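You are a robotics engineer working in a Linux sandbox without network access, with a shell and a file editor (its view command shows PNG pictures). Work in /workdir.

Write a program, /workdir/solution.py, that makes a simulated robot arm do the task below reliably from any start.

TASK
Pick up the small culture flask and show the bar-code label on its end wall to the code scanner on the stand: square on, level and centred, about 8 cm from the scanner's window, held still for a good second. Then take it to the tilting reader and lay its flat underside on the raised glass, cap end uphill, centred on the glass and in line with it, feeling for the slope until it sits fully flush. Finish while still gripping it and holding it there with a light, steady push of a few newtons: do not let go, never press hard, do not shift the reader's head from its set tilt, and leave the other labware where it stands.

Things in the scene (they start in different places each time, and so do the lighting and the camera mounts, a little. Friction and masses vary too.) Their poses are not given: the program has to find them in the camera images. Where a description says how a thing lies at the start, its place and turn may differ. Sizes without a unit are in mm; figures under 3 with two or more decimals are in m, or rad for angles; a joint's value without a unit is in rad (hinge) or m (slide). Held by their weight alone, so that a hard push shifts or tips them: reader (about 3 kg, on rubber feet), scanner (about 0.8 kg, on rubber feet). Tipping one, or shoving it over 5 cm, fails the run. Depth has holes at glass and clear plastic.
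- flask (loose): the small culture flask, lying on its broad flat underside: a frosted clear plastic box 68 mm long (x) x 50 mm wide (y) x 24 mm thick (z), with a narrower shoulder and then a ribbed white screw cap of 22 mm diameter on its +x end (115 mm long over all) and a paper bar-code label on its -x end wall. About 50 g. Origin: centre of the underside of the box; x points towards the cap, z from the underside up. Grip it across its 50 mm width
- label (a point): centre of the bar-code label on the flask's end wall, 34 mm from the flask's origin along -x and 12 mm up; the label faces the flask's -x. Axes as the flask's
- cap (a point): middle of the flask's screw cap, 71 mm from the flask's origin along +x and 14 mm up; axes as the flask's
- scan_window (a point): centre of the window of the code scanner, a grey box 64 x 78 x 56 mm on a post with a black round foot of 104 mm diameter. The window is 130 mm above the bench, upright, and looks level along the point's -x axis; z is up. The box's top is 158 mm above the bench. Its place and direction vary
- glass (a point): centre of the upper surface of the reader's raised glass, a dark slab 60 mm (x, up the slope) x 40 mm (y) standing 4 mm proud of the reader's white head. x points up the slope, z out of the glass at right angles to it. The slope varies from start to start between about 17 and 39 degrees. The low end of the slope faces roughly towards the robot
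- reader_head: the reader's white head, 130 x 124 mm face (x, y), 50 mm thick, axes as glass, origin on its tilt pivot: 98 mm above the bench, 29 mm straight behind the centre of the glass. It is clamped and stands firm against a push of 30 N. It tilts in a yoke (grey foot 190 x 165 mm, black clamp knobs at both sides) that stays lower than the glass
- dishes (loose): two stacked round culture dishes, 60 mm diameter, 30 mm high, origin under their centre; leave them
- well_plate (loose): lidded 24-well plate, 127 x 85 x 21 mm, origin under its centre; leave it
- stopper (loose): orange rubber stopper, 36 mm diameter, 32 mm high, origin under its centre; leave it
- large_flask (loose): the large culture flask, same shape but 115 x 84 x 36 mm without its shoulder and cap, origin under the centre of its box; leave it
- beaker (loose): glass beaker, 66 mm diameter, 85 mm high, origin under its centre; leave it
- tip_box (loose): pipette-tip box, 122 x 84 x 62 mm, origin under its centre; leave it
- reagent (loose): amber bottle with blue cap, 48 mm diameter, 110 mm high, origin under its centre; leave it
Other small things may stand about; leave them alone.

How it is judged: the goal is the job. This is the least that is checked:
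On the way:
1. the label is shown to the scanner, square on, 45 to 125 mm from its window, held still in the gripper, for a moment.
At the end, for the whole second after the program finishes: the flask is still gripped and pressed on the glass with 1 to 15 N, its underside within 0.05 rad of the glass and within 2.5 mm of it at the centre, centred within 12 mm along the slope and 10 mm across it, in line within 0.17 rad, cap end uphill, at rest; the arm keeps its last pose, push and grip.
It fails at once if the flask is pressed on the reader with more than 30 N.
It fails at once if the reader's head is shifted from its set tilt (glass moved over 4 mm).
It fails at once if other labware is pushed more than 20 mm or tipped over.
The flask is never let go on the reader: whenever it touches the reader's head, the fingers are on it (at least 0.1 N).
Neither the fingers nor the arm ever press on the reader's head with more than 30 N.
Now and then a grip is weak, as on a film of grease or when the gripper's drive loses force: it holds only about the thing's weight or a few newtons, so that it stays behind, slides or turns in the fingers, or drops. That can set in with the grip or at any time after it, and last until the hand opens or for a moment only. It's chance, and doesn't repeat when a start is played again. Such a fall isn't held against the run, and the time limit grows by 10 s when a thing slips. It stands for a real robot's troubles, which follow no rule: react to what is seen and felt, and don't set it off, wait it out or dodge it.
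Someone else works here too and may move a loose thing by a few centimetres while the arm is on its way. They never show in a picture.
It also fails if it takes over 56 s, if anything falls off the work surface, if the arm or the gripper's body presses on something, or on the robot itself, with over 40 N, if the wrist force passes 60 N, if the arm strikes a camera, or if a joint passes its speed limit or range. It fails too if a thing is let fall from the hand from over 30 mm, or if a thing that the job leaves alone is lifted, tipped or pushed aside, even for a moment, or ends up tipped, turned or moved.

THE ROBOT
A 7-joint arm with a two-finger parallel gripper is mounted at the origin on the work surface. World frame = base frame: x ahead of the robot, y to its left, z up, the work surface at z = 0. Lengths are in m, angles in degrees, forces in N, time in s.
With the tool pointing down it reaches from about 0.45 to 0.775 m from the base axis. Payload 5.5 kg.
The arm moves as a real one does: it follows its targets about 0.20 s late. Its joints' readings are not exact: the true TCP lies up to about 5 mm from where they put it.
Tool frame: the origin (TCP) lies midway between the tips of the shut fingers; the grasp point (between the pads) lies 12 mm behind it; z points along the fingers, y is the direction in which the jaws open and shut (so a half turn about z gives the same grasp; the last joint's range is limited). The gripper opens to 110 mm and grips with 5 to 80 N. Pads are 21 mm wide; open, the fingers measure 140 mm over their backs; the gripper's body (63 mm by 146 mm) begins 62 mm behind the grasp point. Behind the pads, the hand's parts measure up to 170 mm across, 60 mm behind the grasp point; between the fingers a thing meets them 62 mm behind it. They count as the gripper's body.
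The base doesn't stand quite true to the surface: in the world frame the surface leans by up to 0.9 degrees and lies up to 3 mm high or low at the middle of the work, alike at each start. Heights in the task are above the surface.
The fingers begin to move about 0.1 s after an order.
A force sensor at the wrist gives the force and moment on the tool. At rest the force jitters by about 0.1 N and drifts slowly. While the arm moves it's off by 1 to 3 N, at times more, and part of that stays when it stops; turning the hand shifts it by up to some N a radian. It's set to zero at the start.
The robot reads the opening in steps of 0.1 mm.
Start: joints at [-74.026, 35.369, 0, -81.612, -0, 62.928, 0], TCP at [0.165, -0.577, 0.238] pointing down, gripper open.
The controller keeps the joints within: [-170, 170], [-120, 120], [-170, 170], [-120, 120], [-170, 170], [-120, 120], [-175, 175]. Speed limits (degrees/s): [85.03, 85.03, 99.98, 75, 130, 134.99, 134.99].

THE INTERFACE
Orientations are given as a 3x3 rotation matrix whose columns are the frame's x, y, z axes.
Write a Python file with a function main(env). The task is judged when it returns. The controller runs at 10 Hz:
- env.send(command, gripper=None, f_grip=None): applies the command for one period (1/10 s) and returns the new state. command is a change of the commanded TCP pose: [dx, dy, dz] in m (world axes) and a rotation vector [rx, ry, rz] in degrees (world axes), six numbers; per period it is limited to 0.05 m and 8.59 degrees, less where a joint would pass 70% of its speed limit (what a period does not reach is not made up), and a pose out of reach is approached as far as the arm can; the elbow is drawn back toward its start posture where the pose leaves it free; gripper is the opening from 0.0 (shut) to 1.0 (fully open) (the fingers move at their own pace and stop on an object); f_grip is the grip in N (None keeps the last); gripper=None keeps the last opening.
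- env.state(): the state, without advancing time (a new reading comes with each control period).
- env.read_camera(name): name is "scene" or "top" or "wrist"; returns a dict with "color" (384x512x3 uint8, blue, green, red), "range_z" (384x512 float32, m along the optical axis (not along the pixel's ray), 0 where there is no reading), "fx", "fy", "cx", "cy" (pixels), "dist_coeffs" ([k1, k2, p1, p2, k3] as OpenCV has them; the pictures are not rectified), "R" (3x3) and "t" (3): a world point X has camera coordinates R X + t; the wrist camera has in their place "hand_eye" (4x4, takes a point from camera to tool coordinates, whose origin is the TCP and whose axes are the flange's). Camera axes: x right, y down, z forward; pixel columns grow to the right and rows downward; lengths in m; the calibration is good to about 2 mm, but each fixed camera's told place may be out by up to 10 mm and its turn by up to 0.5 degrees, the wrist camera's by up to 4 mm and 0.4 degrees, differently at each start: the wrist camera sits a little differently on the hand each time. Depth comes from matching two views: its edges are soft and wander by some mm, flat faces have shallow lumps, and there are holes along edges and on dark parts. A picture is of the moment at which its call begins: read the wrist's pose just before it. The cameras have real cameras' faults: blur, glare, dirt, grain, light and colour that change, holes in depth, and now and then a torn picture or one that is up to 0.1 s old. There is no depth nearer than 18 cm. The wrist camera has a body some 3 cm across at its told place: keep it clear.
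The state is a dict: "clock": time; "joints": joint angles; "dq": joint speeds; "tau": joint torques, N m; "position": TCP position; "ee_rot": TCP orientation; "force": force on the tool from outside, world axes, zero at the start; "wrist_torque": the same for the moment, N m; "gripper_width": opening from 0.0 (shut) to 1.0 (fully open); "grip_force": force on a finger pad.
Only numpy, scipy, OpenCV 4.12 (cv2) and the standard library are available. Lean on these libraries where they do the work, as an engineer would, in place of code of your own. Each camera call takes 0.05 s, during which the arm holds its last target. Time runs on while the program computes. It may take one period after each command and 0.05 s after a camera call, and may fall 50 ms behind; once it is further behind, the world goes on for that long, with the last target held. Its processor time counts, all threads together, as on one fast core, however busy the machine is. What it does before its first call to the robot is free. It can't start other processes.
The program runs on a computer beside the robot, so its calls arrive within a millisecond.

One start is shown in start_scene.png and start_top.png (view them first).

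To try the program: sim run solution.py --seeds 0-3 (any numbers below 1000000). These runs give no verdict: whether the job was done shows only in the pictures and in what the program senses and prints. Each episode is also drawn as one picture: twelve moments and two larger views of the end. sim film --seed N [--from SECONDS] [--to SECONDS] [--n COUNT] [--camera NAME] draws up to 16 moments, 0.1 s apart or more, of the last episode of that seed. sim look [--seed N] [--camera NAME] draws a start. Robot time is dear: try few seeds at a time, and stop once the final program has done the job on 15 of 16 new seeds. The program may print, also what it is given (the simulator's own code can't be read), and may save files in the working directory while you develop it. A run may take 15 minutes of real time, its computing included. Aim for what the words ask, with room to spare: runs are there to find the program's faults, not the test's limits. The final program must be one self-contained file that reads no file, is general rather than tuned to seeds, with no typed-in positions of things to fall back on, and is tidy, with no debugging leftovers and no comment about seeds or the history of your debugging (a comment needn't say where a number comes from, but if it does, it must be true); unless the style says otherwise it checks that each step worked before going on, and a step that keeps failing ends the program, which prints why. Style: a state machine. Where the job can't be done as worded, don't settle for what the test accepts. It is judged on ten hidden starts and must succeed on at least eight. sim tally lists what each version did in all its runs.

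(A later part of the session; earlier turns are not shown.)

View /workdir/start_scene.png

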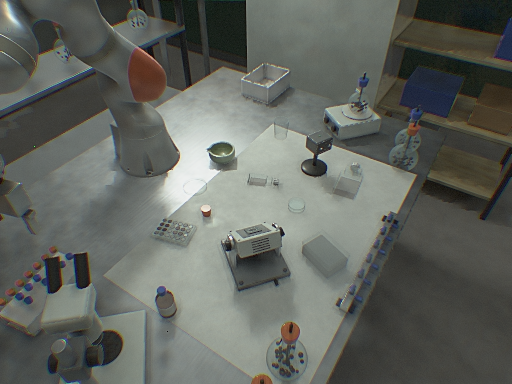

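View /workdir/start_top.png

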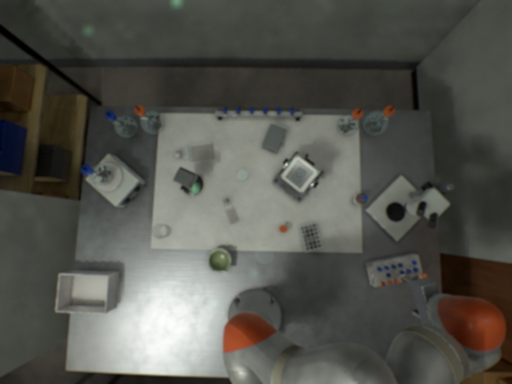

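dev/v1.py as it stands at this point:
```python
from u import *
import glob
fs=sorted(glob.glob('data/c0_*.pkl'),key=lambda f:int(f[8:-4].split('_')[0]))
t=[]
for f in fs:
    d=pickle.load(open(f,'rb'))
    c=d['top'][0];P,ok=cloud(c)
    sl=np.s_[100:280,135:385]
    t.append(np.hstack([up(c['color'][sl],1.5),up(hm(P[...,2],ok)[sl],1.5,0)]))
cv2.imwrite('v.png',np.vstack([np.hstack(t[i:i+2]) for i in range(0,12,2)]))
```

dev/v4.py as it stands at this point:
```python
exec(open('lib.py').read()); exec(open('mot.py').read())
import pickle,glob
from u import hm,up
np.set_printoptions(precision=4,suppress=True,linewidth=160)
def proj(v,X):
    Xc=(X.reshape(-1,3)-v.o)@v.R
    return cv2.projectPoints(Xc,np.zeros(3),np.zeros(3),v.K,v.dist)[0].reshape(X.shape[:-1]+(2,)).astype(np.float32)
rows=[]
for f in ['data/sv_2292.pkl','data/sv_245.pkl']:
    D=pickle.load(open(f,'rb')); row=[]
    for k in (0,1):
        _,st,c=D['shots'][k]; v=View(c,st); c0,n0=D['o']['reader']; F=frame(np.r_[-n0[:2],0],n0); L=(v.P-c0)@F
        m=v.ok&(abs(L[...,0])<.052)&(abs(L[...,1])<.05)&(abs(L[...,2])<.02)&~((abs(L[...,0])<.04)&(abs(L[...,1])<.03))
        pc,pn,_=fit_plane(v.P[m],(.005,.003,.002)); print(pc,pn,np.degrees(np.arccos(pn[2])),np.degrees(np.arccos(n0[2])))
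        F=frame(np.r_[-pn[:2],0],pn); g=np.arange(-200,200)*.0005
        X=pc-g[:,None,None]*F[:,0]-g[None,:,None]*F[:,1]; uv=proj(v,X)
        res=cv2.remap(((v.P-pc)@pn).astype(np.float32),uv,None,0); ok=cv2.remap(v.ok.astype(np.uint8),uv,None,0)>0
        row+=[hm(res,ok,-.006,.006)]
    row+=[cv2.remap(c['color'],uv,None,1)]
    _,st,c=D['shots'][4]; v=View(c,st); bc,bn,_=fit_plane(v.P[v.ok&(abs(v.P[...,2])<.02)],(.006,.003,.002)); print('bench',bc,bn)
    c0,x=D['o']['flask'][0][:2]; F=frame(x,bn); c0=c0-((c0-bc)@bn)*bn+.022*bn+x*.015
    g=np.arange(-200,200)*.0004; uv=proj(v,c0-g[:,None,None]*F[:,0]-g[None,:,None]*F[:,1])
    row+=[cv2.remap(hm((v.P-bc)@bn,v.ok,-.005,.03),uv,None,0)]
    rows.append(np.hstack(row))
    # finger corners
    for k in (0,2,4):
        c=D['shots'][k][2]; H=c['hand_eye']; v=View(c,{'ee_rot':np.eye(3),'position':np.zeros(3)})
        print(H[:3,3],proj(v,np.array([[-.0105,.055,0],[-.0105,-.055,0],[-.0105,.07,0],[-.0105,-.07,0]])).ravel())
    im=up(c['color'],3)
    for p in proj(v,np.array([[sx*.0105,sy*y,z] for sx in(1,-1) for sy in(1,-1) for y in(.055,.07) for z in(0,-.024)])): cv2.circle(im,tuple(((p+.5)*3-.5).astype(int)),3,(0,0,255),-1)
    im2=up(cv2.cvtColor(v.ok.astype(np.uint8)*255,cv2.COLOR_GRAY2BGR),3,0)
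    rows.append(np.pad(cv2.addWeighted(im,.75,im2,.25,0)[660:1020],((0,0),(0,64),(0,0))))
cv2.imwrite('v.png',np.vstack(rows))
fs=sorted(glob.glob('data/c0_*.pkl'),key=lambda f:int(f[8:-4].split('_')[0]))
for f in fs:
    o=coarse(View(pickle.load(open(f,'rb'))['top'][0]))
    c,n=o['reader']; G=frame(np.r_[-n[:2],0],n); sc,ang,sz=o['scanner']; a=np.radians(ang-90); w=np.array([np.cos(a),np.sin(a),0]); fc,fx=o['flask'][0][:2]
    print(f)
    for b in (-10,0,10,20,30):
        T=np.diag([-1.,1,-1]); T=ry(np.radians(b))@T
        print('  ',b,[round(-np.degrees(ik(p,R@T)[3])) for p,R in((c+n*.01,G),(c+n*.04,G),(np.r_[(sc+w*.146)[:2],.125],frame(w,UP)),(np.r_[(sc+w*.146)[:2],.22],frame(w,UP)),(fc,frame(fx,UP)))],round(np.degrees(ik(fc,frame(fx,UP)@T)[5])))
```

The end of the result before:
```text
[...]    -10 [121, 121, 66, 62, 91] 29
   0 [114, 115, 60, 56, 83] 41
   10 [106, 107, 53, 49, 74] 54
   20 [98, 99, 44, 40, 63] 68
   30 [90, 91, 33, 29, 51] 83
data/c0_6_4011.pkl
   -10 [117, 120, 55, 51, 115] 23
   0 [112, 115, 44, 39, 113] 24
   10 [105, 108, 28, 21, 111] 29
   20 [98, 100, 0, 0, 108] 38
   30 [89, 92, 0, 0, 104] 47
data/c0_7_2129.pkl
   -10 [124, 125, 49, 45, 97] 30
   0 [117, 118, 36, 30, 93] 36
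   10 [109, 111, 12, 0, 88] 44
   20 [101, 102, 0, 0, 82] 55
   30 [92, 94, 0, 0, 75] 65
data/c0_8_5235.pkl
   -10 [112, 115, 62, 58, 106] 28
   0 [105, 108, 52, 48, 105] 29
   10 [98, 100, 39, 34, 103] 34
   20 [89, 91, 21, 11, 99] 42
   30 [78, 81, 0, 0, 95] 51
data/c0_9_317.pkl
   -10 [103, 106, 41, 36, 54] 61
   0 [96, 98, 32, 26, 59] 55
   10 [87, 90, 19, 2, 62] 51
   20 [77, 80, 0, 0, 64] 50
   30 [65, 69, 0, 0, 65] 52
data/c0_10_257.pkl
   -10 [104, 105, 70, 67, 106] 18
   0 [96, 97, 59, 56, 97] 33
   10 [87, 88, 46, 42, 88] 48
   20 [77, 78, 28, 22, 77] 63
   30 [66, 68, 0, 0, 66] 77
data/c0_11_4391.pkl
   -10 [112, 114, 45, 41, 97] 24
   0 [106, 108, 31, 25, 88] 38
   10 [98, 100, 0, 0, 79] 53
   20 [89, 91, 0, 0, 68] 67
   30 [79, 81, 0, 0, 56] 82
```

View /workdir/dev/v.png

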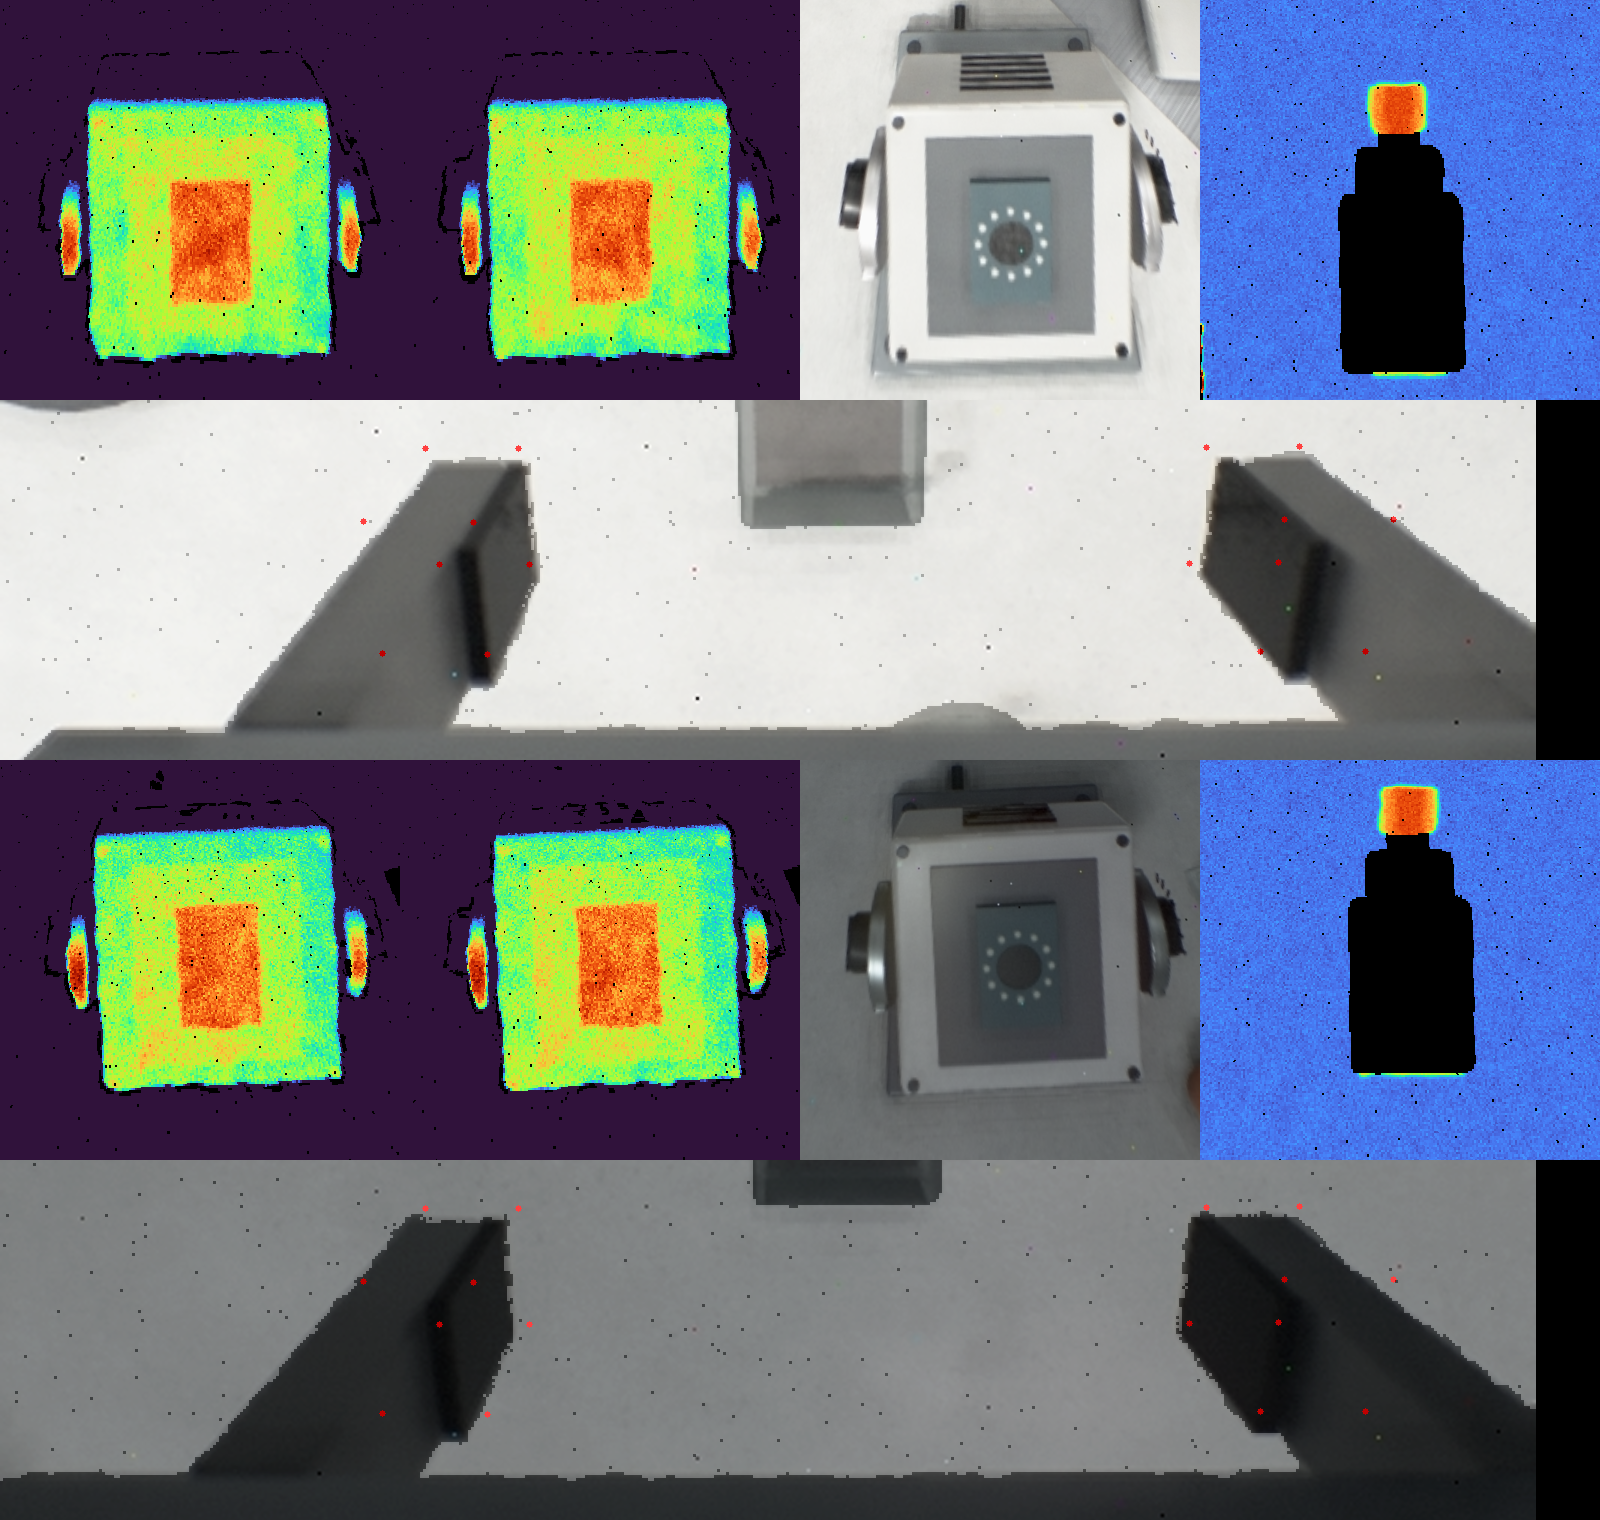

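```bash
cd /workdir/dev; cat > p1.py <<'E'
"""Show a culture flask's label to the scanner, then hold the flask flush on the reader's glass.

Poses are 4x4 matrices. Lengths are in m, angles in rad and forces in N unless a name says otherwise.
All seeing is done with depth: clear plastic and anything nearer than 18 cm leave sharp-edged
holes in it, whatever the lighting, and those outlines are fitted with models.
"""
import itertools

import cv2
import numpy as np
from scipy import ndimage, optimize
from scipy.spatial.transform import Rotation

X, Y, Z = np.eye(3)


class Failure(Exception):
    """A step cannot be done; the message says why."""


# ---------------------------------------------------------------- geometry

def pose(position=(0, 0, 0), rotvec=(0, 0, 0)):
    T = np.eye(4)
    T[:3, :3], T[:3, 3] = cv2.Rodrigues(np.array(rotvec, float))[0], position
    return T


def frame(origin, x, z):
    """Pose with its z axis along z and its x axis as near to x as it can be."""
    z = z / np.linalg.norm(z)
    y = np.cross(z, x)
    y /= np.linalg.norm(y)
    T = pose(origin)
    T[:3, :3] = np.c_[np.cross(y, z), y, z]
    return T


def inv(T):
    return np.linalg.inv(T)


def apply(T, points):
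    return points @ T[:3, :3].T + T[:3, 3]


def rotvec_of(T):
    return Rotation.from_matrix(T[:3, :3]).as_rotvec()


def gap(A, B):
    """Distance and angle between two poses."""
    D = inv(A) @ B
    return np.linalg.norm(D[:3, 3]), np.linalg.norm(rotvec_of(D))


def at_height(T, z):
    return pose((0, 0, z - T[2, 3])) @ T


def fit_plane(points, tolerances):
    """Pose of a plane (z up) through points, dropping outliers with each tolerance in turn."""
    keep = np.ones(len(points), bool)
    for tolerance in tolerances:
        if keep.sum() < 20:
            return None
        centre = points[keep].mean(0)
        normal = np.linalg.eigh(np.cov(points[keep].T))[1][:, 0]
        keep = abs((points - centre) @ normal) < tolerance
    return frame(centre, X, normal * np.sign(normal[2]))


def box(x, y, z, chamfer=0.0):
    """Corner points of a box with the given (low, high) ranges."""
    corners = np.array(list(itertools.product(x, y, z)))
    inward = np.sign(corners.mean(0) - corners) * chamfer
    return np.vstack([corners + inward * (1 - axis) for axis in (X, Y, Z)])


def cylinder(x, radius, height):
    """Rim points of a cylinder that lies along x."""
    turns = np.linspace(0, 2 * np.pi, 16, endpoint=False)
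    return np.array([(end, radius * np.cos(a), height + radius * np.sin(a)) for end in x for a in turns])


# Convex parts of the flask in its own frame, and of the open fingers in the tool frame.
FLASK_CLEAR = [box((-0.034, 0.034), (-0.025, 0.025), (0, 0.024), 0.0018),
               box((0.030, 0.054), (-0.018, 0.018), (0.002, 0.023), 0.0018),
               cylinder((0.050, 0.062), 0.0085, 0.014)]
FLASK_WHOLE = FLASK_CLEAR + [cylinder((0.061, 0.081), 0.011, 0.014)]
FINGERS = [box((-0.0105, 0.0105), (side * inner, side * 0.070), (back, 0))
           for side in (-1, 1) for inner, back in ((0.055, -0.024), (0.059, -0.060))]


# ---------------------------------------------------------------- perception

class Camera:
    """One camera's calibration, with the ray of each pixel."""

    def __init__(self, shot):
        self.matrix = np.array([[shot["fx"], 0, shot["cx"]], [0, shot["fy"], shot["cy"]], [0, 0, 1]])
        self.distortion = np.array(shot["dist_coeffs"], float)
        rows, columns = shot["range_z"].shape
        self.maps = cv2.initUndistortRectifyMap(self.matrix, self.distortion, None, self.matrix,
                                                (columns, rows), cv2.CV_32FC1)
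        u, v = np.meshgrid(np.arange(columns), np.arange(rows))
        self.rays = (np.dstack([u, v, np.ones_like(u)]) @ inv(self.matrix).T).astype(np.float32)
        if "hand_eye" in shot:
            self.mount = np.array(shot["hand_eye"], float)
        else:
            self.mount = inv(np.r_[np.c_[shot["R"], shot["t"]], [[0, 0, 0, 1]]])


class View:
    """A rectified depth picture and the pose of the camera that took it."""

    def __init__(self, camera, depth, camera_pose):
        self.camera, self.pose = camera, camera_pose
        self.depth = cv2.remap(depth, *camera.maps, cv2.INTER_NEAREST, borderMode=cv2.BORDER_REPLICATE)
        self.valid = self.depth > 0
        self.holes = cv2.morphologyEx((~self.valid).astype(np.uint8), cv2.MORPH_OPEN, np.ones((3, 3)))

    def points(self, reference):
        """Each pixel's point in the frame `reference`."""
        return cv2.transform(self.camera.rays * self.depth[..., None], (inv(reference) @ self.pose)[:3])

    def pixels(self, T, points):
        """Pixel positions of points given in the frame T."""
        p = apply(inv(self.pose) @ T, points) @ self.camera.matrix.T
        return (p[..., :2] / p[..., 2:]).astype(np.float32)

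    def onto_plane(self, image, plane, half, cell):
        """An image resampled on a square of a plane; columns run along its x, rows along its y."""
        ticks = np.arange(-half, half + cell / 2, cell)
        x, y = np.meshgrid(ticks, ticks)
        where = self.pixels(plane, np.dstack([x, y, np.zeros_like(x)]))
        return cv2.remap(image.astype(np.float32), where, None, cv2.INTER_LINEAR), ticks


def outline_distance(view, T, parts, pixels):
    """Signed distance in pixels (outside is positive) to the outline of convex parts posed at T."""
    distances = []
    for part in parts:
        hull = cv2.convexHull(view.pixels(T, part))[:, 0]
        edges = np.roll(hull, -1, axis=0) - hull
        normals = edges[:, ::-1] * (1, -1) / np.linalg.norm(edges, axis=1, keepdims=True)
        distances.append((pixels @ normals.T - (hull * normals).sum(1)).max(1))
    return np.min(distances, axis=0)


def fit_outline(view, place, parts, count, reach):
    """Fit the `count` parameters of place(parameters) -> pose to the edges of the depth holes.

    Edges within `reach` pixels of the first guess are used. Returns the parameters and the
    length in pixels of the edges that agree with the fit.
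    """
    values = np.zeros(count)
    across, down = (np.argwhere(np.diff(view.holes, axis=axis))[:, ::-1] for axis in (1, 0))
    edges = np.vstack([across + (0.5, 0), down + (0, 0.5)])
    edges = edges[abs(outline_distance(view, place(values), parts, edges)) < reach]
    if len(edges) < 20:
        return values, 0
    sample = edges[::len(edges) // 250 + 1]
    for scale in (reach / 3, 1.0):
        values = optimize.least_squares(
            lambda v: outline_distance(view, place(v), parts, sample), values,
            jac=lambda v: optimize.approx_fprime(v, lambda w: outline_distance(view, place(w), parts, sample), 1e-4),
            loss="cauchy", f_scale=scale, x_scale="jac", ftol=3e-3, max_nfev=10).x
    return values, int((abs(outline_distance(view, place(values), parts, edges)) < 1.5).sum())


def find_bench(view):
    points = view.points(np.eye(4))[::3, ::3][view.valid[::3, ::3]]
    radius = np.hypot(points[:, 0], points[:, 1])
    bench = fit_plane(points[(abs(points[:, 2]) < 0.025) & (radius > 0.3) & (radius < 0.9) & (points[:, 0] > 0.2)],
                      (0.010, 0.005, 0.003, 0.003))
    if bench is None:
        raise Failure("the bench cannot be seen")
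    return bench


def raised_faces(view, bench):
    """The main upper face of each tall thing: (centre pose with x along the short side, sides)."""
    points = view.points(bench)
    tall = view.valid & (points[..., 2] > 0.075) & (points[..., 2] < 0.2)
    tall = cv2.morphologyEx(cv2.medianBlur(tall.astype(np.uint8), 3), cv2.MORPH_OPEN, np.ones((3, 3)))
    labels, _ = ndimage.label(tall)
    for label, window in enumerate(ndimage.find_objects(labels), 1):
        blob = points[window][(labels[window] == label) & view.valid[window]].astype(float)
        if len(blob) < 100:
            continue
        middle = np.linalg.norm(blob[:, :2] - np.median(blob[:, :2], axis=0), axis=1)
        plane = fit_plane(blob[middle < np.quantile(middle, 0.35)], (0.008, 0.005, 0.005))
        if plane is None:
            continue
        local = apply(inv(plane), blob)
        centre, sides, degrees = cv2.minAreaRect(local[abs(local[:, 2]) < 0.008, :2].astype(np.float32))
        turn = np.radians(degrees + (90 if sides[0] > sides[1] else 0))
        yield bench @ plane @ pose((*centre, 0), turn * Z), sorted(sides)


def find_fixtures(view, bench):
    """Rough poses of the reader's face (x uphill) and the scanner's top (x across the window)."""
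    reader = scanner = None
    for face, (short, long) in raised_faces(view, bench):
        height = apply(inv(bench), face[:3, 3])[2]
        tilt = np.degrees(np.arccos(face[:3, 2] @ bench[:3, 2]))
        if not 0.35 < np.hypot(*face[:2, 3]) < 0.85:
            continue
        if 10 < tilt < 48 and abs(height - 0.122) < 0.02 and 0.10 < short and long < 0.19:
            reader = frame(face[:3, 3], bench[:3, 2], face[:3, 2])
        if tilt < 12 and abs(height - 0.158) < 0.012 and 0.045 < short < 0.08 and 0.06 < long < 0.10:
            scanner = frame(face[:3, 3], face[:3, 0], bench[:3, 2])
    return reader, scanner


def best_match(layers, ticks, turns):
    """Best (score, x, y, turn) for a sum of correlations of (map, template) pairs, templates turned."""
    best = (-np.inf,)
    for turn in turns:
        score = 0
        for image, template in layers:
            middle = (len(template) - 1) / 2
            turned = cv2.warpAffine(template, cv2.getRotationMatrix2D((middle, middle), -np.degrees(turn), 1),
                                    template.shape)
            score = score + cv2.filter2D(image, -1, turned, borderType=cv2.BORDER_CONSTANT)
        _, peak, _, (column, row) = cv2.minMaxLoc(score)
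        best = max(best, (peak, ticks[column], ticks[row], turn))
    return best


def stencil(half, cell, rectangles):
    """Square template that is 1 inside the rectangles (x from, x to, half width) and 0 outside."""
    ticks = np.arange(-round(half / cell), round(half / cell) + 1) * cell
    x, y = np.meshgrid(ticks, ticks)
    covers = [np.clip(np.minimum(np.minimum(x - a, b - x), w - abs(y)) / cell + 0.5, 0, 1) for a, b, w in rectangles]
    return np.max(covers, axis=0).astype(np.float32)


def contrast(inner, outer):
    """Template that gives the mean over `inner` less the mean over the rest of `outer`."""
    ring = outer - inner
    return inner / inner.sum() - ring / ring.sum()


def find_glass(view, rough):
    """Pose of the reader's glass: the face's plane, and the slab that stands 4 mm proud of it."""
    cell = 0.001
    centre = rough
    for _ in range(2):
        p = view.points(centre)
        x, y = abs(p[..., 0]), abs(p[..., 1])
        rim = view.valid & (x < 0.054) & (y < 0.052) & (abs(p[..., 2]) < 0.02) & ((x > 0.038) | (y > 0.028))
        plane = fit_plane(p[rim][::2].astype(float), (0.005, 0.003, 0.002))
        if plane is None:
            return None
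        face = centre @ plane @ pose((-plane[0, 3], -plane[1, 3], 0.004))
        relief = view.points(face)[..., 2]
        proud = np.where(view.valid, np.clip(relief / 0.004 + 1, 0, 1), 0.5)
        proud, ticks = view.onto_plane(proud, face, 0.075, cell)
        slab = contrast(stencil(0.05, cell, [(-0.03, 0.03, 0.02)]), stencil(0.05, cell, [(-0.038, 0.038, 0.028)]))
        score, x, y, turn = best_match([(proud, slab)], ticks, np.radians(np.arange(-6, 7)))
        centre = face @ pose((x, y, 0), turn * Z)
    return centre if score > 0.45 else None


def find_flask(view, bench, near, half):
    """Pose of the flask on the bench, looked for within `half` of the point `near`."""
    cell = 0.003
    x, y, _ = apply(inv(bench), near)
    area = bench @ pose((x, y, 0))
    height = view.points(area)[..., 2]
    holes, ticks = view.onto_plane(view.holes, area @ pose(0.014 * Z), half, cell)
    low, _ = view.onto_plane(view.valid & (height > 0.010) & (height < 0.035), area @ pose(0.02 * Z), half, cell)
    body = contrast(stencil(0.084, cell, [(-0.034, 0.034, 0.025), (0, 0.054, 0.018)]),
                    stencil(0.084, cell, [(-0.050, 0.048, 0.039), (0, 0.078, 0.032)]))
    cap = stencil(0.084, cell, [(0.063, 0.079, 0.008)])
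    score, x, y, turn = best_match([(holes, body), (low, 0.4 * cap / cap.sum())], ticks,
                                   np.radians(np.arange(0, 360, 10)))
    print('DBG flask score', score)
    if score < 0.88:
        return None
    rough = area @ pose((x, y, 0), turn * Z)

    def place(v):
        return rough @ pose((v[0], v[1], 0), v[2] * Z)

    pixel = np.linalg.norm(view.pose[:3, 3] - rough[:3, 3]) / view.camera.matrix[0, 0]
    values, agreeing = fit_outline(view, place, FLASK_CLEAR, 3, max(3, 0.008 / pixel))
    print('DBG flask fit', values, agreeing*pixel)
    return place(values) if agreeing * pixel > 0.15 else None
E
cat > t1.py <<'E'
exec(open('p1.py').read())
import pickle,glob,time
np.set_printoptions(precision=4,suppress=True,linewidth=160)
def tool(st):
    T=pose(st['position']); T[:3,:3]=st['ee_rot']; return T
def hd(T): return np.r_[T[:3,3],np.degrees(np.arctan2(T[1,0],T[0,0])),np.degrees(np.arccos(T[2,2]))] if T is not None else None
cv2.setNumThreads(1)
fs=sorted(glob.glob('data/c0_*.pkl'),key=lambda f:int(f[8:-4].split('_')[0]))
for f in fs:
    c=pickle.load(open(f,'rb'))['top'][0]; t=time.time(); cam=Camera(c); v=View(cam,c['range_z'],cam.mount); b=find_bench(v); r,s=find_fixtures(v,b); t1=time.time(); fl=find_flask(v,b,np.array([.58,0,0]),.42)
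    print(f,hd(r),hd(s),hd(fl),t1-t,time.time()-t1)
for f in ['data/sv_2292.pkl','data/sv_245.pkl']:
    D=pickle.load(open(f,'rb')); c=D['top'];cam=Camera(c); v=View(cam,c['range_z'],cam.mount); b=find_bench(v); r,s=find_fixtures(v,b)
    for n,st,c in D['shots']:
        cam=Camera(c); t=time.time(); v=View(cam,c['range_z'],tool(st)@cam.mount); b=find_bench(v)
        print(n,'fing',fit_outline(v,lambda p:tool(st)@pose(p),FINGERS,3,14),time.time()-t)
        t=time.time()
        if n=='reader': r2=find_fixtures(v,b)[0]; print(hd(r),hd(r2),hd(find_glass(v,r2)),hd(find_glass(v,r)),time.time()-t)
        if n=='flask':
            fl=find_flask(v,b,st['position'],.16); print(hd(fl),time.time()-t)
            e=np.argwhere(v.holes-cv2.erode(v.holes,None))[:,::-1]
            im=cv2.cvtColor(cv2.resize(v.holes*120,None,fx=5,fy=5,interpolation=0),cv2.COLOR_GRAY2BGR)
            for p in FLASK_WHOLE: cv2.polylines(im,[((cv2.convexHull(v.pixels(fl,p))+.5)*5).astype(np.int32)],True,(0,255,0))
            cv2.imwrite('v%s.png'%f[8],im[350:1450,1100:1700]); IM=globals().setdefault('IMS',[]); IM.append(im[350:1450,1200:1650])
cv2.imwrite('v.png',np.hstack(IM[::2]))
E
python3 t1.py
```

View /workdir/dev/v.png

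```text
DBG flask score 1.2112901210784912
DBG flask fit [ 0.0005 -0.0015  0.0333] 0.3183623231701716
data/c0_0.pkl [  0.5362  -0.3593   0.1325 -43.8608  29.9923] [  0.567    0.2926   0.1595 158.5867   0.5611] [ 0.5568  0.0797  0.0036 11.9064  0.5611] 0.08229279518127441 1.0599064826965332
DBG flask score 1.1931350231170654
DBG flask fit [-0.0005 -0.0027  0.0263] 0.3350427344525037
data/c0_1_245.pkl [  0.4828  -0.0816   0.1206 -23.2302  20.2852] [  0.5094   0.4883   0.1528 158.7048   0.4046] [  0.5088   0.1363  -0.0046 -38.4961   0.4046] 0.045205116271972656 1.050581693649292
DBG flask score 1.2336194515228271
DBG flask fit [-0.0015  0.0009  0.0229] 0.3250589744283624
data/c0_2_3636.pkl [  0.6071  -0.3401   0.1339 -40.1795  29.7597] [  0.5578   0.4069   0.1625 152.2041   0.5066] [  0.604    0.0018   0.0082 -58.6893   0.5066] 0.04607129096984863 1.1318037509918213
DBG flask score 1.171749234199524
DBG flask fit [ 0.0003 -0.0028  0.1153] 0.32790342200562894
data/c0_3_1754.pkl [  0.5973  -0.338    0.1346 -34.0462  18.9435] [  0.5391   0.3889   0.1576 167.8798   0.9393] [  0.6377   0.0854   0.004  -53.392    0.9393] 0.04804873466491699 1.203040599822998
DBG flask score 1.2259446382522583
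DBG flask fit [-0.0012 -0.0004 -0.0177] 0.3357159891870749
data/c0_4_1189.pkl [  0.5515  -0.1575   0.1195 -35.4074  30.2976] [  0.5286   0.3756   0.149  166.375    0.6624] [  0.4409   0.1536  -0.006  -51.0151   0.6624] 0.048528432846069336 1.1786649227142334
DBG flask score 1.233882188796997
DBG flask fit [ 0.0013 -0.0009  0.0153] 0.323418878756192
data/c0_5_1611.pkl [  0.508   -0.1519   0.1213 -35.5137  17.9086] [  0.578    0.3058   0.1526 134.7012   0.6127] [  0.6043  -0.0286  -0.0036 -39.1227   0.6127] 0.05091357231140137 1.1740198135375977
DBG flask score 1.251151442527771
DBG flask fit [ 0.0003  0.0005 -0.0271] 0.3006099811371726
data/c0_6_4011.pkl [  0.5941  -0.1573   0.1275 -35.8273  35.6715] [  0.5474   0.3799   0.1562 159.1981   0.976 ] [  0.4335  -0.0992   0.0055 -91.5523   0.976 ] 0.04718279838562012 1.0978546142578125
DBG flask score 1.192246675491333
DBG flask fit [0.0007 0.0005 0.012 ] 0.3383535542265366
data/c0_7_2129.pkl [  0.4901  -0.2133   0.1289 -40.9019  23.8741] [  0.5389   0.4217   0.1554 163.5447   0.6576] [  0.5568   0.0087   0.0017 -59.3116   0.6576] 0.04212355613708496 1.0744266510009766
DBG flask score 1.2121490240097046
DBG flask fit [ 0.0007  0.0003 -0.0091] 0.33858164613437036
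data/c0_8_5235.pkl [  0.6061  -0.2739   0.131  -29.4601  36.3948] [  0.577    0.285    0.1643 144.6222   0.647 ] [  0.4876   0.0836   0.0081 -70.5224   0.647 ] 0.05602145195007324 1.1585354804992676
DBG flask score 1.2150366306304932
DBG flask fit [ 0.0008  0.0003 -0.0339] 0.32232902669442864
data/c0_9_317.pkl [  0.6746  -0.206    0.1227 -26.2074  33.1244] [  0.575    0.4622   0.1511 142.6701   0.6518] [   0.7121    0.0562   -0.0009 -101.9409    0.6518] 0.04792308807373047 1.1697719097137451
DBG flask score 1.2007300853729248
DBG flask fit [-0.0018 -0.0014  0.065 ] 0.3346799279623505
data/c0_10_257.pkl [  0.5819  -0.2722   0.1293 -41.3398  19.5319] [  0.5233   0.2778   0.1563 169.0378   0.8163] [  0.5269  -0.0547   0.0033 -16.2804   0.8163] 0.05120253562927246 1.0611326694488525
DBG flask score 1.1908133029937744
DBG flask fit [ 0.0008  0.002  -0.043 ] 0.3252061178921808
data/c0_11_4391.pkl [  0.571   -0.2558   0.128  -41.4927  26.15  ] [  0.5881   0.3792   0.1598 154.1467   0.3834] [  0.5754   0.0347   0.0031 -22.467    0.3834] 0.05535006523132324 1.1607508659362793
reader fing (array([ 0.0015, -0.0016, -0.0004]), 467) 0.11220574378967285
[  0.5356  -0.3564   0.1307 -45.341   31.8835] [  0.5257  -0.3559   0.1342 -42.4961  30.9929] [  0.5246  -0.3536   0.1339 -42.5042  35.1966] [  0.5247  -0.3539   0.1341 -42.9972  35.192 ] 0.2982823848724365
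reader fing (array([ 0.0012, -0.0017, -0.0018]), 423) 0.0928804874420166
[  0.5356  -0.3564   0.1307 -45.341   31.8835] [  0.5262  -0.356    0.1344 -42.4311  31.0741] [  0.5251  -0.3536   0.1342 -42.4392  35.1491] [  0.5247  -0.3539   0.1342 -41.7723  35.1565] 0.28926920890808105
scanner fing (array([ 0.0012, -0.0016, -0.0007]), 386) 0.10002541542053223
scanner fing (array([ 0.0012, -0.0018, -0.0007]), 401) 0.11217951774597168
flask fing (array([ 0.0016, -0.0015, -0.0013]), 458) 0.11707711219787598
DBG flask score 1.2339940071105957
DBG flask fit [ 0.     -0.0006  0.0581] 0.29975172848188364
[ 0.5468  0.0768  0.0065 13.3261  0.333 ] 0.273956298828125
flask fing (array([ 0.0015, -0.0017, -0.0012]), 513) 0.12011456489562988
DBG flask score 1.238520622253418
DBG flask fit [ 0.0001 -0.0006  0.0583] 0.2994355803279571
[ 0.5468  0.0768  0.0065 13.3392  0.3318] 0.2538442611694336
reader fing (array([ 0.001 ,  0.0024, -0.0007]), 462) 0.10663628578186035
[  0.4848  -0.0806   0.1209 -25.3944  21.3159] [  0.4863  -0.0915   0.1311 -23.7279  21.1268] [  0.4847  -0.0908   0.1322 -23.7114  24.0144] [  0.4846  -0.0905   0.1321 -22.0915  24.0425] 0.31499385833740234
reader fing (array([0.0008, 0.0024, 0.    ]), 505) 0.10695838928222656
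[  0.4848  -0.0806   0.1209 -25.3944  21.3159] [  0.4857  -0.0917   0.131  -23.7748  21.0954] [  0.4854  -0.0905   0.1324 -23.765   23.9026] [  0.4846  -0.0905   0.1321 -23.1879  23.9611] 0.286008358001709
scanner fing (array([ 0.0007,  0.0022, -0.0005]), 485) 0.10947132110595703
scanner fing (array([ 0.0006,  0.0021, -0.001 ]), 455) 0.1135714054107666
flask fing (array([ 0.001 ,  0.0022, -0.0014]), 521) 0.11879706382751465
DBG flask score 1.2566149234771729
DBG flask fit [ 0.0017 -0.0001  0.0385] 0.31016525809330675
[  0.5161   0.1249   0.0056 -37.7927   0.4173] 0.2690432071685791
flask fing (array([ 0.001 ,  0.0023, -0.0007]), 526) 0.1139369010925293
DBG flask score 1.256446123123169
DBG flask fit [ 0.0019 -0.0001  0.038 ] 0.30480912920185016
[  0.5161   0.1248   0.0056 -37.8242   0.4099] 0.2722785472869873
```

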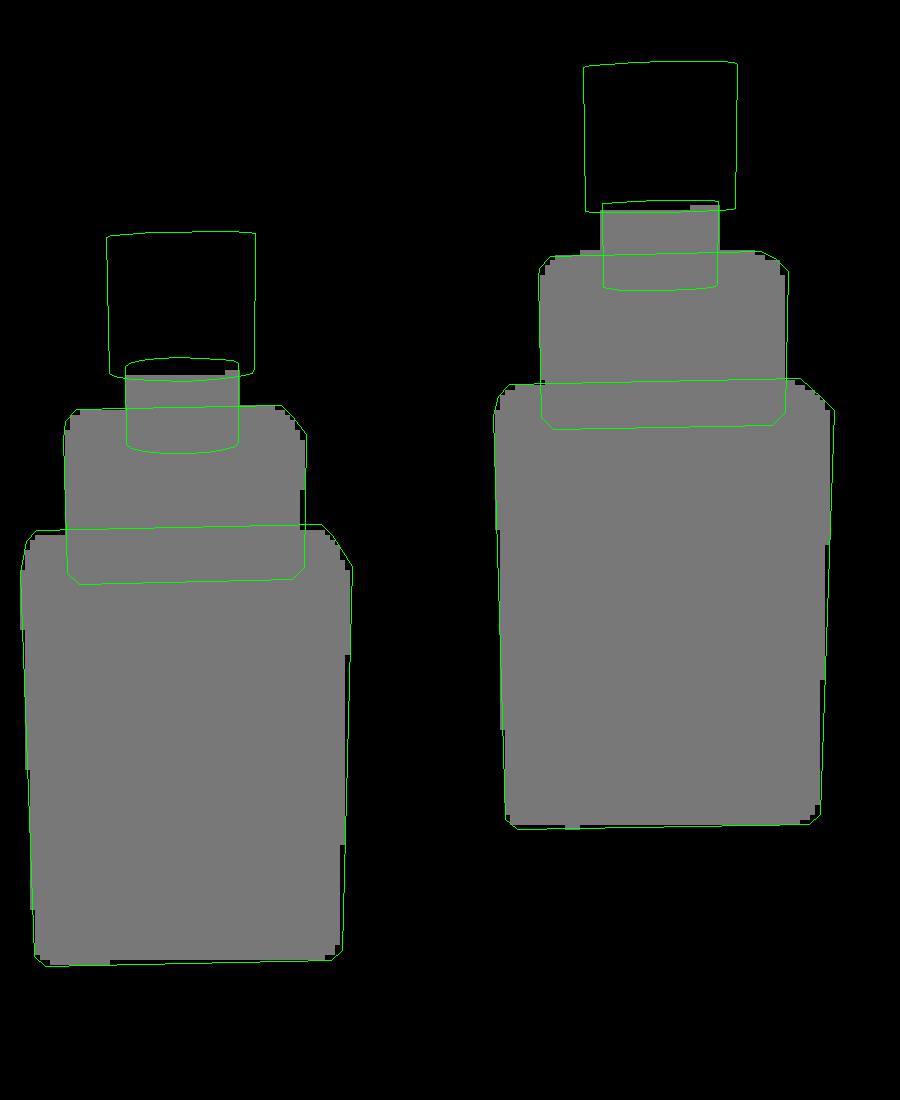

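```bash
cd /workdir/dev; python3 - <<'E'
s=open('p1.py').read()
s=s.replace("""    cell = 0.003
    x, y, _ = apply(inv(bench), near)""","""    cell = max(0.003, half / 80)
    x, y, _ = apply(inv(bench), near)""").replace("np.arange(0, 360, 10)","np.arange(0, 360, 12)")
open('p1.py','w').write(s)
E
cat > p2.py <<'E'


# ---------------------------------------------------------------- arm

PERIOD = 0.1
SHOULDER, UPPER_ARM, FOREARM, WRIST_TO_TCP = 0.36, 0.42, 0.40, 0.2835
SPAN = (0.412, 0.812)  # usable shoulder-to-wrist distances, from elbow at its limit to nearly straight
JOINT_SPEEDS = np.radians([85, 85, 100, 75, 130, 135, 135])
FULL_OPENING = 0.110
DOWN = pose(rotvec=np.pi * Y)  # turns a frame into a tool that points down it, camera on its +x side


def wrist_of(tool):
    return tool[:3, 3] - WRIST_TO_TCP * tool[:3, 2] - SHOULDER * Z


def reach_margin(tool):
    span = np.linalg.norm(wrist_of(tool))
    return min(span - SPAN[0], SPAN[1] - span)


def joints_for(tool):
    """Elbow-up joint angles for a tool pose; used to pace moves."""
    w = wrist_of(tool)
    bend = np.arccos(np.clip((w @ w - UPPER_ARM ** 2 - FOREARM ** 2) / (2 * UPPER_ARM * FOREARM), -1, 1))
    swing = np.arctan2(w[1], w[0])
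    lean = np.arctan2(np.hypot(*w[:2]), w[2]) - np.arctan2(FOREARM * np.sin(bend), UPPER_ARM + FOREARM * np.cos(bend))
    hand = inv(pose(rotvec=swing * Z) @ pose(rotvec=(lean + bend) * Y)) @ tool
    return np.r_[swing, lean, 0, -bend, Rotation.from_matrix(hand[:3, :3]).as_euler("ZYZ")]


def within_reach(tool):
    """The tool pose, shifted towards or away from the base axis until the arm can reach it."""
    w = wrist_of(tool)
    radius = np.hypot(*w[:2])
    span = np.clip(np.linalg.norm(w), *SPAN)
    return pose(np.r_[w[:2] / radius * (np.sqrt(span ** 2 - w[2] ** 2) - radius), 0]) @ tool


def arc(start, goal):
    """Path u in [0, 1] -> pose that swings round the base and keeps the last joint inside its range."""
    def coordinates(T):
        azimuth = np.arctan2(T[1, 3], T[0, 3])
        turn = Rotation.from_matrix((pose(rotvec=-azimuth * Z) @ T @ DOWN)[:3, :3]).as_euler("ZYX")
        return np.r_[azimuth, np.hypot(*T[:2, 3]), T[2, 3], turn]

    a, b = coordinates(start), coordinates(goal)

    def at(u):
        azimuth, radius, height, *turn = a + u * (b - a)
        local = pose((radius, 0, height), Rotation.from_euler("ZYX", turn).as_rotvec())
        return pose(rotvec=azimuth * Z) @ local @ DOWN

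    return at


class Arm:
    """Keeps the commanded tool pose, and moves it smoothly."""

    def __init__(self, env):
        self.env = env
        self.state = env.state()
        self.target = self.tool

    @property
    def tool(self):
        T = pose(self.state["position"])
        T[:3, :3] = self.state["ee_rot"]
        return T

    @property
    def opening(self):
        return self.state["gripper_width"] * FULL_OPENING

    def step(self, goal=None, **gripper):
        goal = self.target if goal is None else goal
        command = np.r_[goal[:3, 3] - self.target[:3, 3], np.degrees(rotvec_of(goal @ inv(self.target)))]
        self.state = self.env.send(command, **gripper)
        self.target = goal

    def wait(self, periods):
        for _ in range(periods):
            self.step()

    def set_gripper(self, opening, force=None):
        self.step(gripper=opening / FULL_OPENING, f_grip=force)

    def move(self, goal, speed=0.5, stop=None):
        """Move to a pose. Returns False if stop() ended the move early."""
        path = arc(self.target, goal)
        samples = [within_reach(path(u)) for u in np.linspace(0, 1, 13)]
        joints = np.unwrap([joints_for(T) for T in samples], axis=0)
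        travel, turn = np.max([gap(a, b) for a, b in zip(samples, samples[1:])], axis=0)
        slowest = max((abs(np.diff(joints, axis=0)) / (0.55 * JOINT_SPEEDS)).max(), travel / speed, turn / 1.3)
        steps = int(1.5 * slowest * (len(samples) - 1) / PERIOD) + 2
        for u in np.arange(1, steps + 1) / steps:
            self.step(within_reach(path(u * u * (3 - 2 * u))))
            if stop and stop():
                return False
        return True

    def settle(self):
        """Wait until the arm is at rest, and make up what the controller did not carry out."""
        for _ in range(3):
            self.wait(2)
            for _ in range(10):
                if abs(self.state["dq"]).max() < 0.6:
                    break
                self.step()
            distance, angle = gap(self.tool, self.target)
            if distance < 0.0015 and angle < 0.005:
                return
            goal, self.target = self.target, self.tool
            self.move(goal, 0.1)
        raise Failure("the arm does not reach its target")
E
cat > rec.py <<'E'


import pickle as _pk
class _Rec:
    def __init__(s,env): s.e=env; s.log=[]; s.shots=[]; s.notes=[]
    def state(s): return s.e.state()
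    def send(s,c,**k):
        st=s.e.send(c,**k); s.log.append((st,np.array(c),k)); return st
    def read_camera(s,n):
        st=s.e.state(); c=s.e.read_camera(n); s.shots.append((n,st,c)); return c
_main=main
def main(env):
    np.set_printoptions(precision=4,suppress=True,linewidth=200)
    r=_Rec(env)
    try: _main(r)
    finally:
        name='/workdir/dev/data/r_%d.pkl'%int(abs(r.shots[0][2]['t'][0])*1e5)
        print(name); _pk.dump({'log':r.log,'shots':r.shots,'notes':r.notes},open(name,'wb'))
E
cat > ex.py <<'E'
def main(env):
    A=Arm(env); cams={}
    def look(n):
        A.state=env.state(); c=env.read_camera(n); cam=cams.get(n) or cams.setdefault(n,Camera(c))
        return View(cam,c['range_z'],A.tool@cam.mount if n=='wrist' else cam.mount)
    v=look('top'); b=find_bench(v); r,s=find_fixtures(v,b); f=find_flask(v,b,np.array([.58,0,0]),.42)
    A.move(at_height(A.target,.29))
    A.move(frame(r[:3,3],r[:3,0],Z)@pose((-.03,0,.13))@DOWN); A.settle(); v=look('wrist')
    e,k=fit_outline(v,lambda p:A.tool@pose(p),FINGERS,3,14); print(e,k); cams['wrist'].mount[1,3]-=e[1]
    g=find_glass(look('wrist'),r); print(g)
    if s[:2,0]@s[:2,3]<0: s=s@pose(rotvec=np.pi*Z)
    s=frame(s[:3,3],s[:3,0],Z)
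    A.move(s@pose((-.06,0,.10))@DOWN); A.settle(); v=look('wrist')
    A.move(s@pose((.06,0,.07))@DOWN); A.settle(); v=look('wrist'); s2=find_fixtures(v,find_bench(v))[1]; print(s,s2)
    hold=inv(pose((.004,0,.006))@DOWN)
    A.move(at_height(f@inv(hold),.22)); A.move(f@pose(.1*Z)@inv(hold)); A.set_gripper(.08); A.settle(); v=look('wrist'); b=find_bench(v); f=find_flask(v,b,f[:3,3],.12)
    A.move(f@pose(.055*Z)@inv(hold)); A.settle(); v=look('wrist'); b=find_bench(v); f2=find_flask(v,b,f[:3,3],.12); print(inv(f)@f2); f=f2
    A.move(f@inv(hold),.1); A.settle(); look('wrist'); A.set_gripper(0,30); A.wait(10); look('wrist')
    A.move(f@pose(.08*Z)@inv(hold)); A.settle(); look('wrist'); look('wrist')
    A.move(at_height(A.target,.21)); A.settle(); look('wrist')
    up=g@pose(.07*Z)@inv(hold); A.move(at_height(up,.22)); A.move(up); A.settle(); look('wrist')
    A.move(g@pose(.012*Z)@inv(hold),.1); A.settle(); A.wait(5); look('wrist')
    n=g[:3,2]; f0=A.state['force'].copy(); F=lambda:(A.state['force']-f0)@n
    env.notes.append((A.state['clock'],g,hold))
    d=.012
    while F()<1 and d>-.008:
        d-=.0005; A.step(g@pose(d*Z)@inv(hold))
    A.wait(5); print(d,F())
    a=np.zeros(3)
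    for tgt in [(0,0)]*2+[(0,2),(0,2),(0,0),(0,-2),(0,-2),(0,0),(2,0),(2,0),(0,0),(-2,0),(-2,0),(0,0),(0,0)]:
        da=(np.radians([*tgt,0])-a)/10
        for _ in range(10):
            a+=da; d+=np.clip((F()-4)*.00003,-.0003,.0004); A.step(g@pose(d*Z,a)@inv(hold))
            if F()>20: return
E
cat p1.py p2.py ex.py rec.py > run_ex.py; cd ..; sim run dev/run_ex.py --seeds 0
```

```text
seed 0: stopped at 13.15 s: the program stopped with an error, or used up its computing time (13.15 s)
  peaks (forces smoothed over 0.04 s; joint_speed as a share of its limit): {'wrist_N': 2.51, 'joint_speed': 0.48}
  printed:
    Traceback (most recent call last):
      File "/workdir/dev/run_ex.py", line 455, in main
        try: _main(r)
             ~~~~~^^^
      File "/workdir/dev/run_ex.py", line 423, in main
        A.move(f@pose(.055*Z)@inv(hold)); A.settle(); v=look('wrist'); b=find_bench(v); f2=find_flask(v,b,f[:3,3],.12); print(inv(f)@f2); f=f2
                                                                                                                              ~~~~~~^~~
    ValueError: matmul: Input operand 1 does not have enough dimensions (has 0, gufunc core with signature (n?,k),(k,m?)->(n?,m?) requires 1)
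    DBG flask score 1.1804542541503906
    DBG flask fit [-0.002   0.0014 -0.0016] 0.31846678172178
    [ 0.0012 -0.0017 -0.0018] 428
    [[ 0.6047  0.6734 -0.4253  0.5255]
     [-0.5502  0.7393  0.3882 -0.3527]
     [ 0.5758 -0.0008  0.8176  0.134 ]
     [ 0.      0.      0.      1.    ]]
    [[ 0.8986  0.4387  0.      0.5673]
     [-0.4387  0.8986  0.      0.2916]
     [ 0.     -0.      1.      0.16  ]
     [ 0.      0.      0.      1.    ]] None
    DBG flask score 1.2561103105545044
    DBG flask fit [-0.0014 -0.0008  0.0238] 0.300896418990732
    DBG flask score 0.8168219923973083
    /workdir/dev/data/r_2292.pkl
seed 0 drawn, picture: /workdir/pics/film_15_0.png
1 run
```

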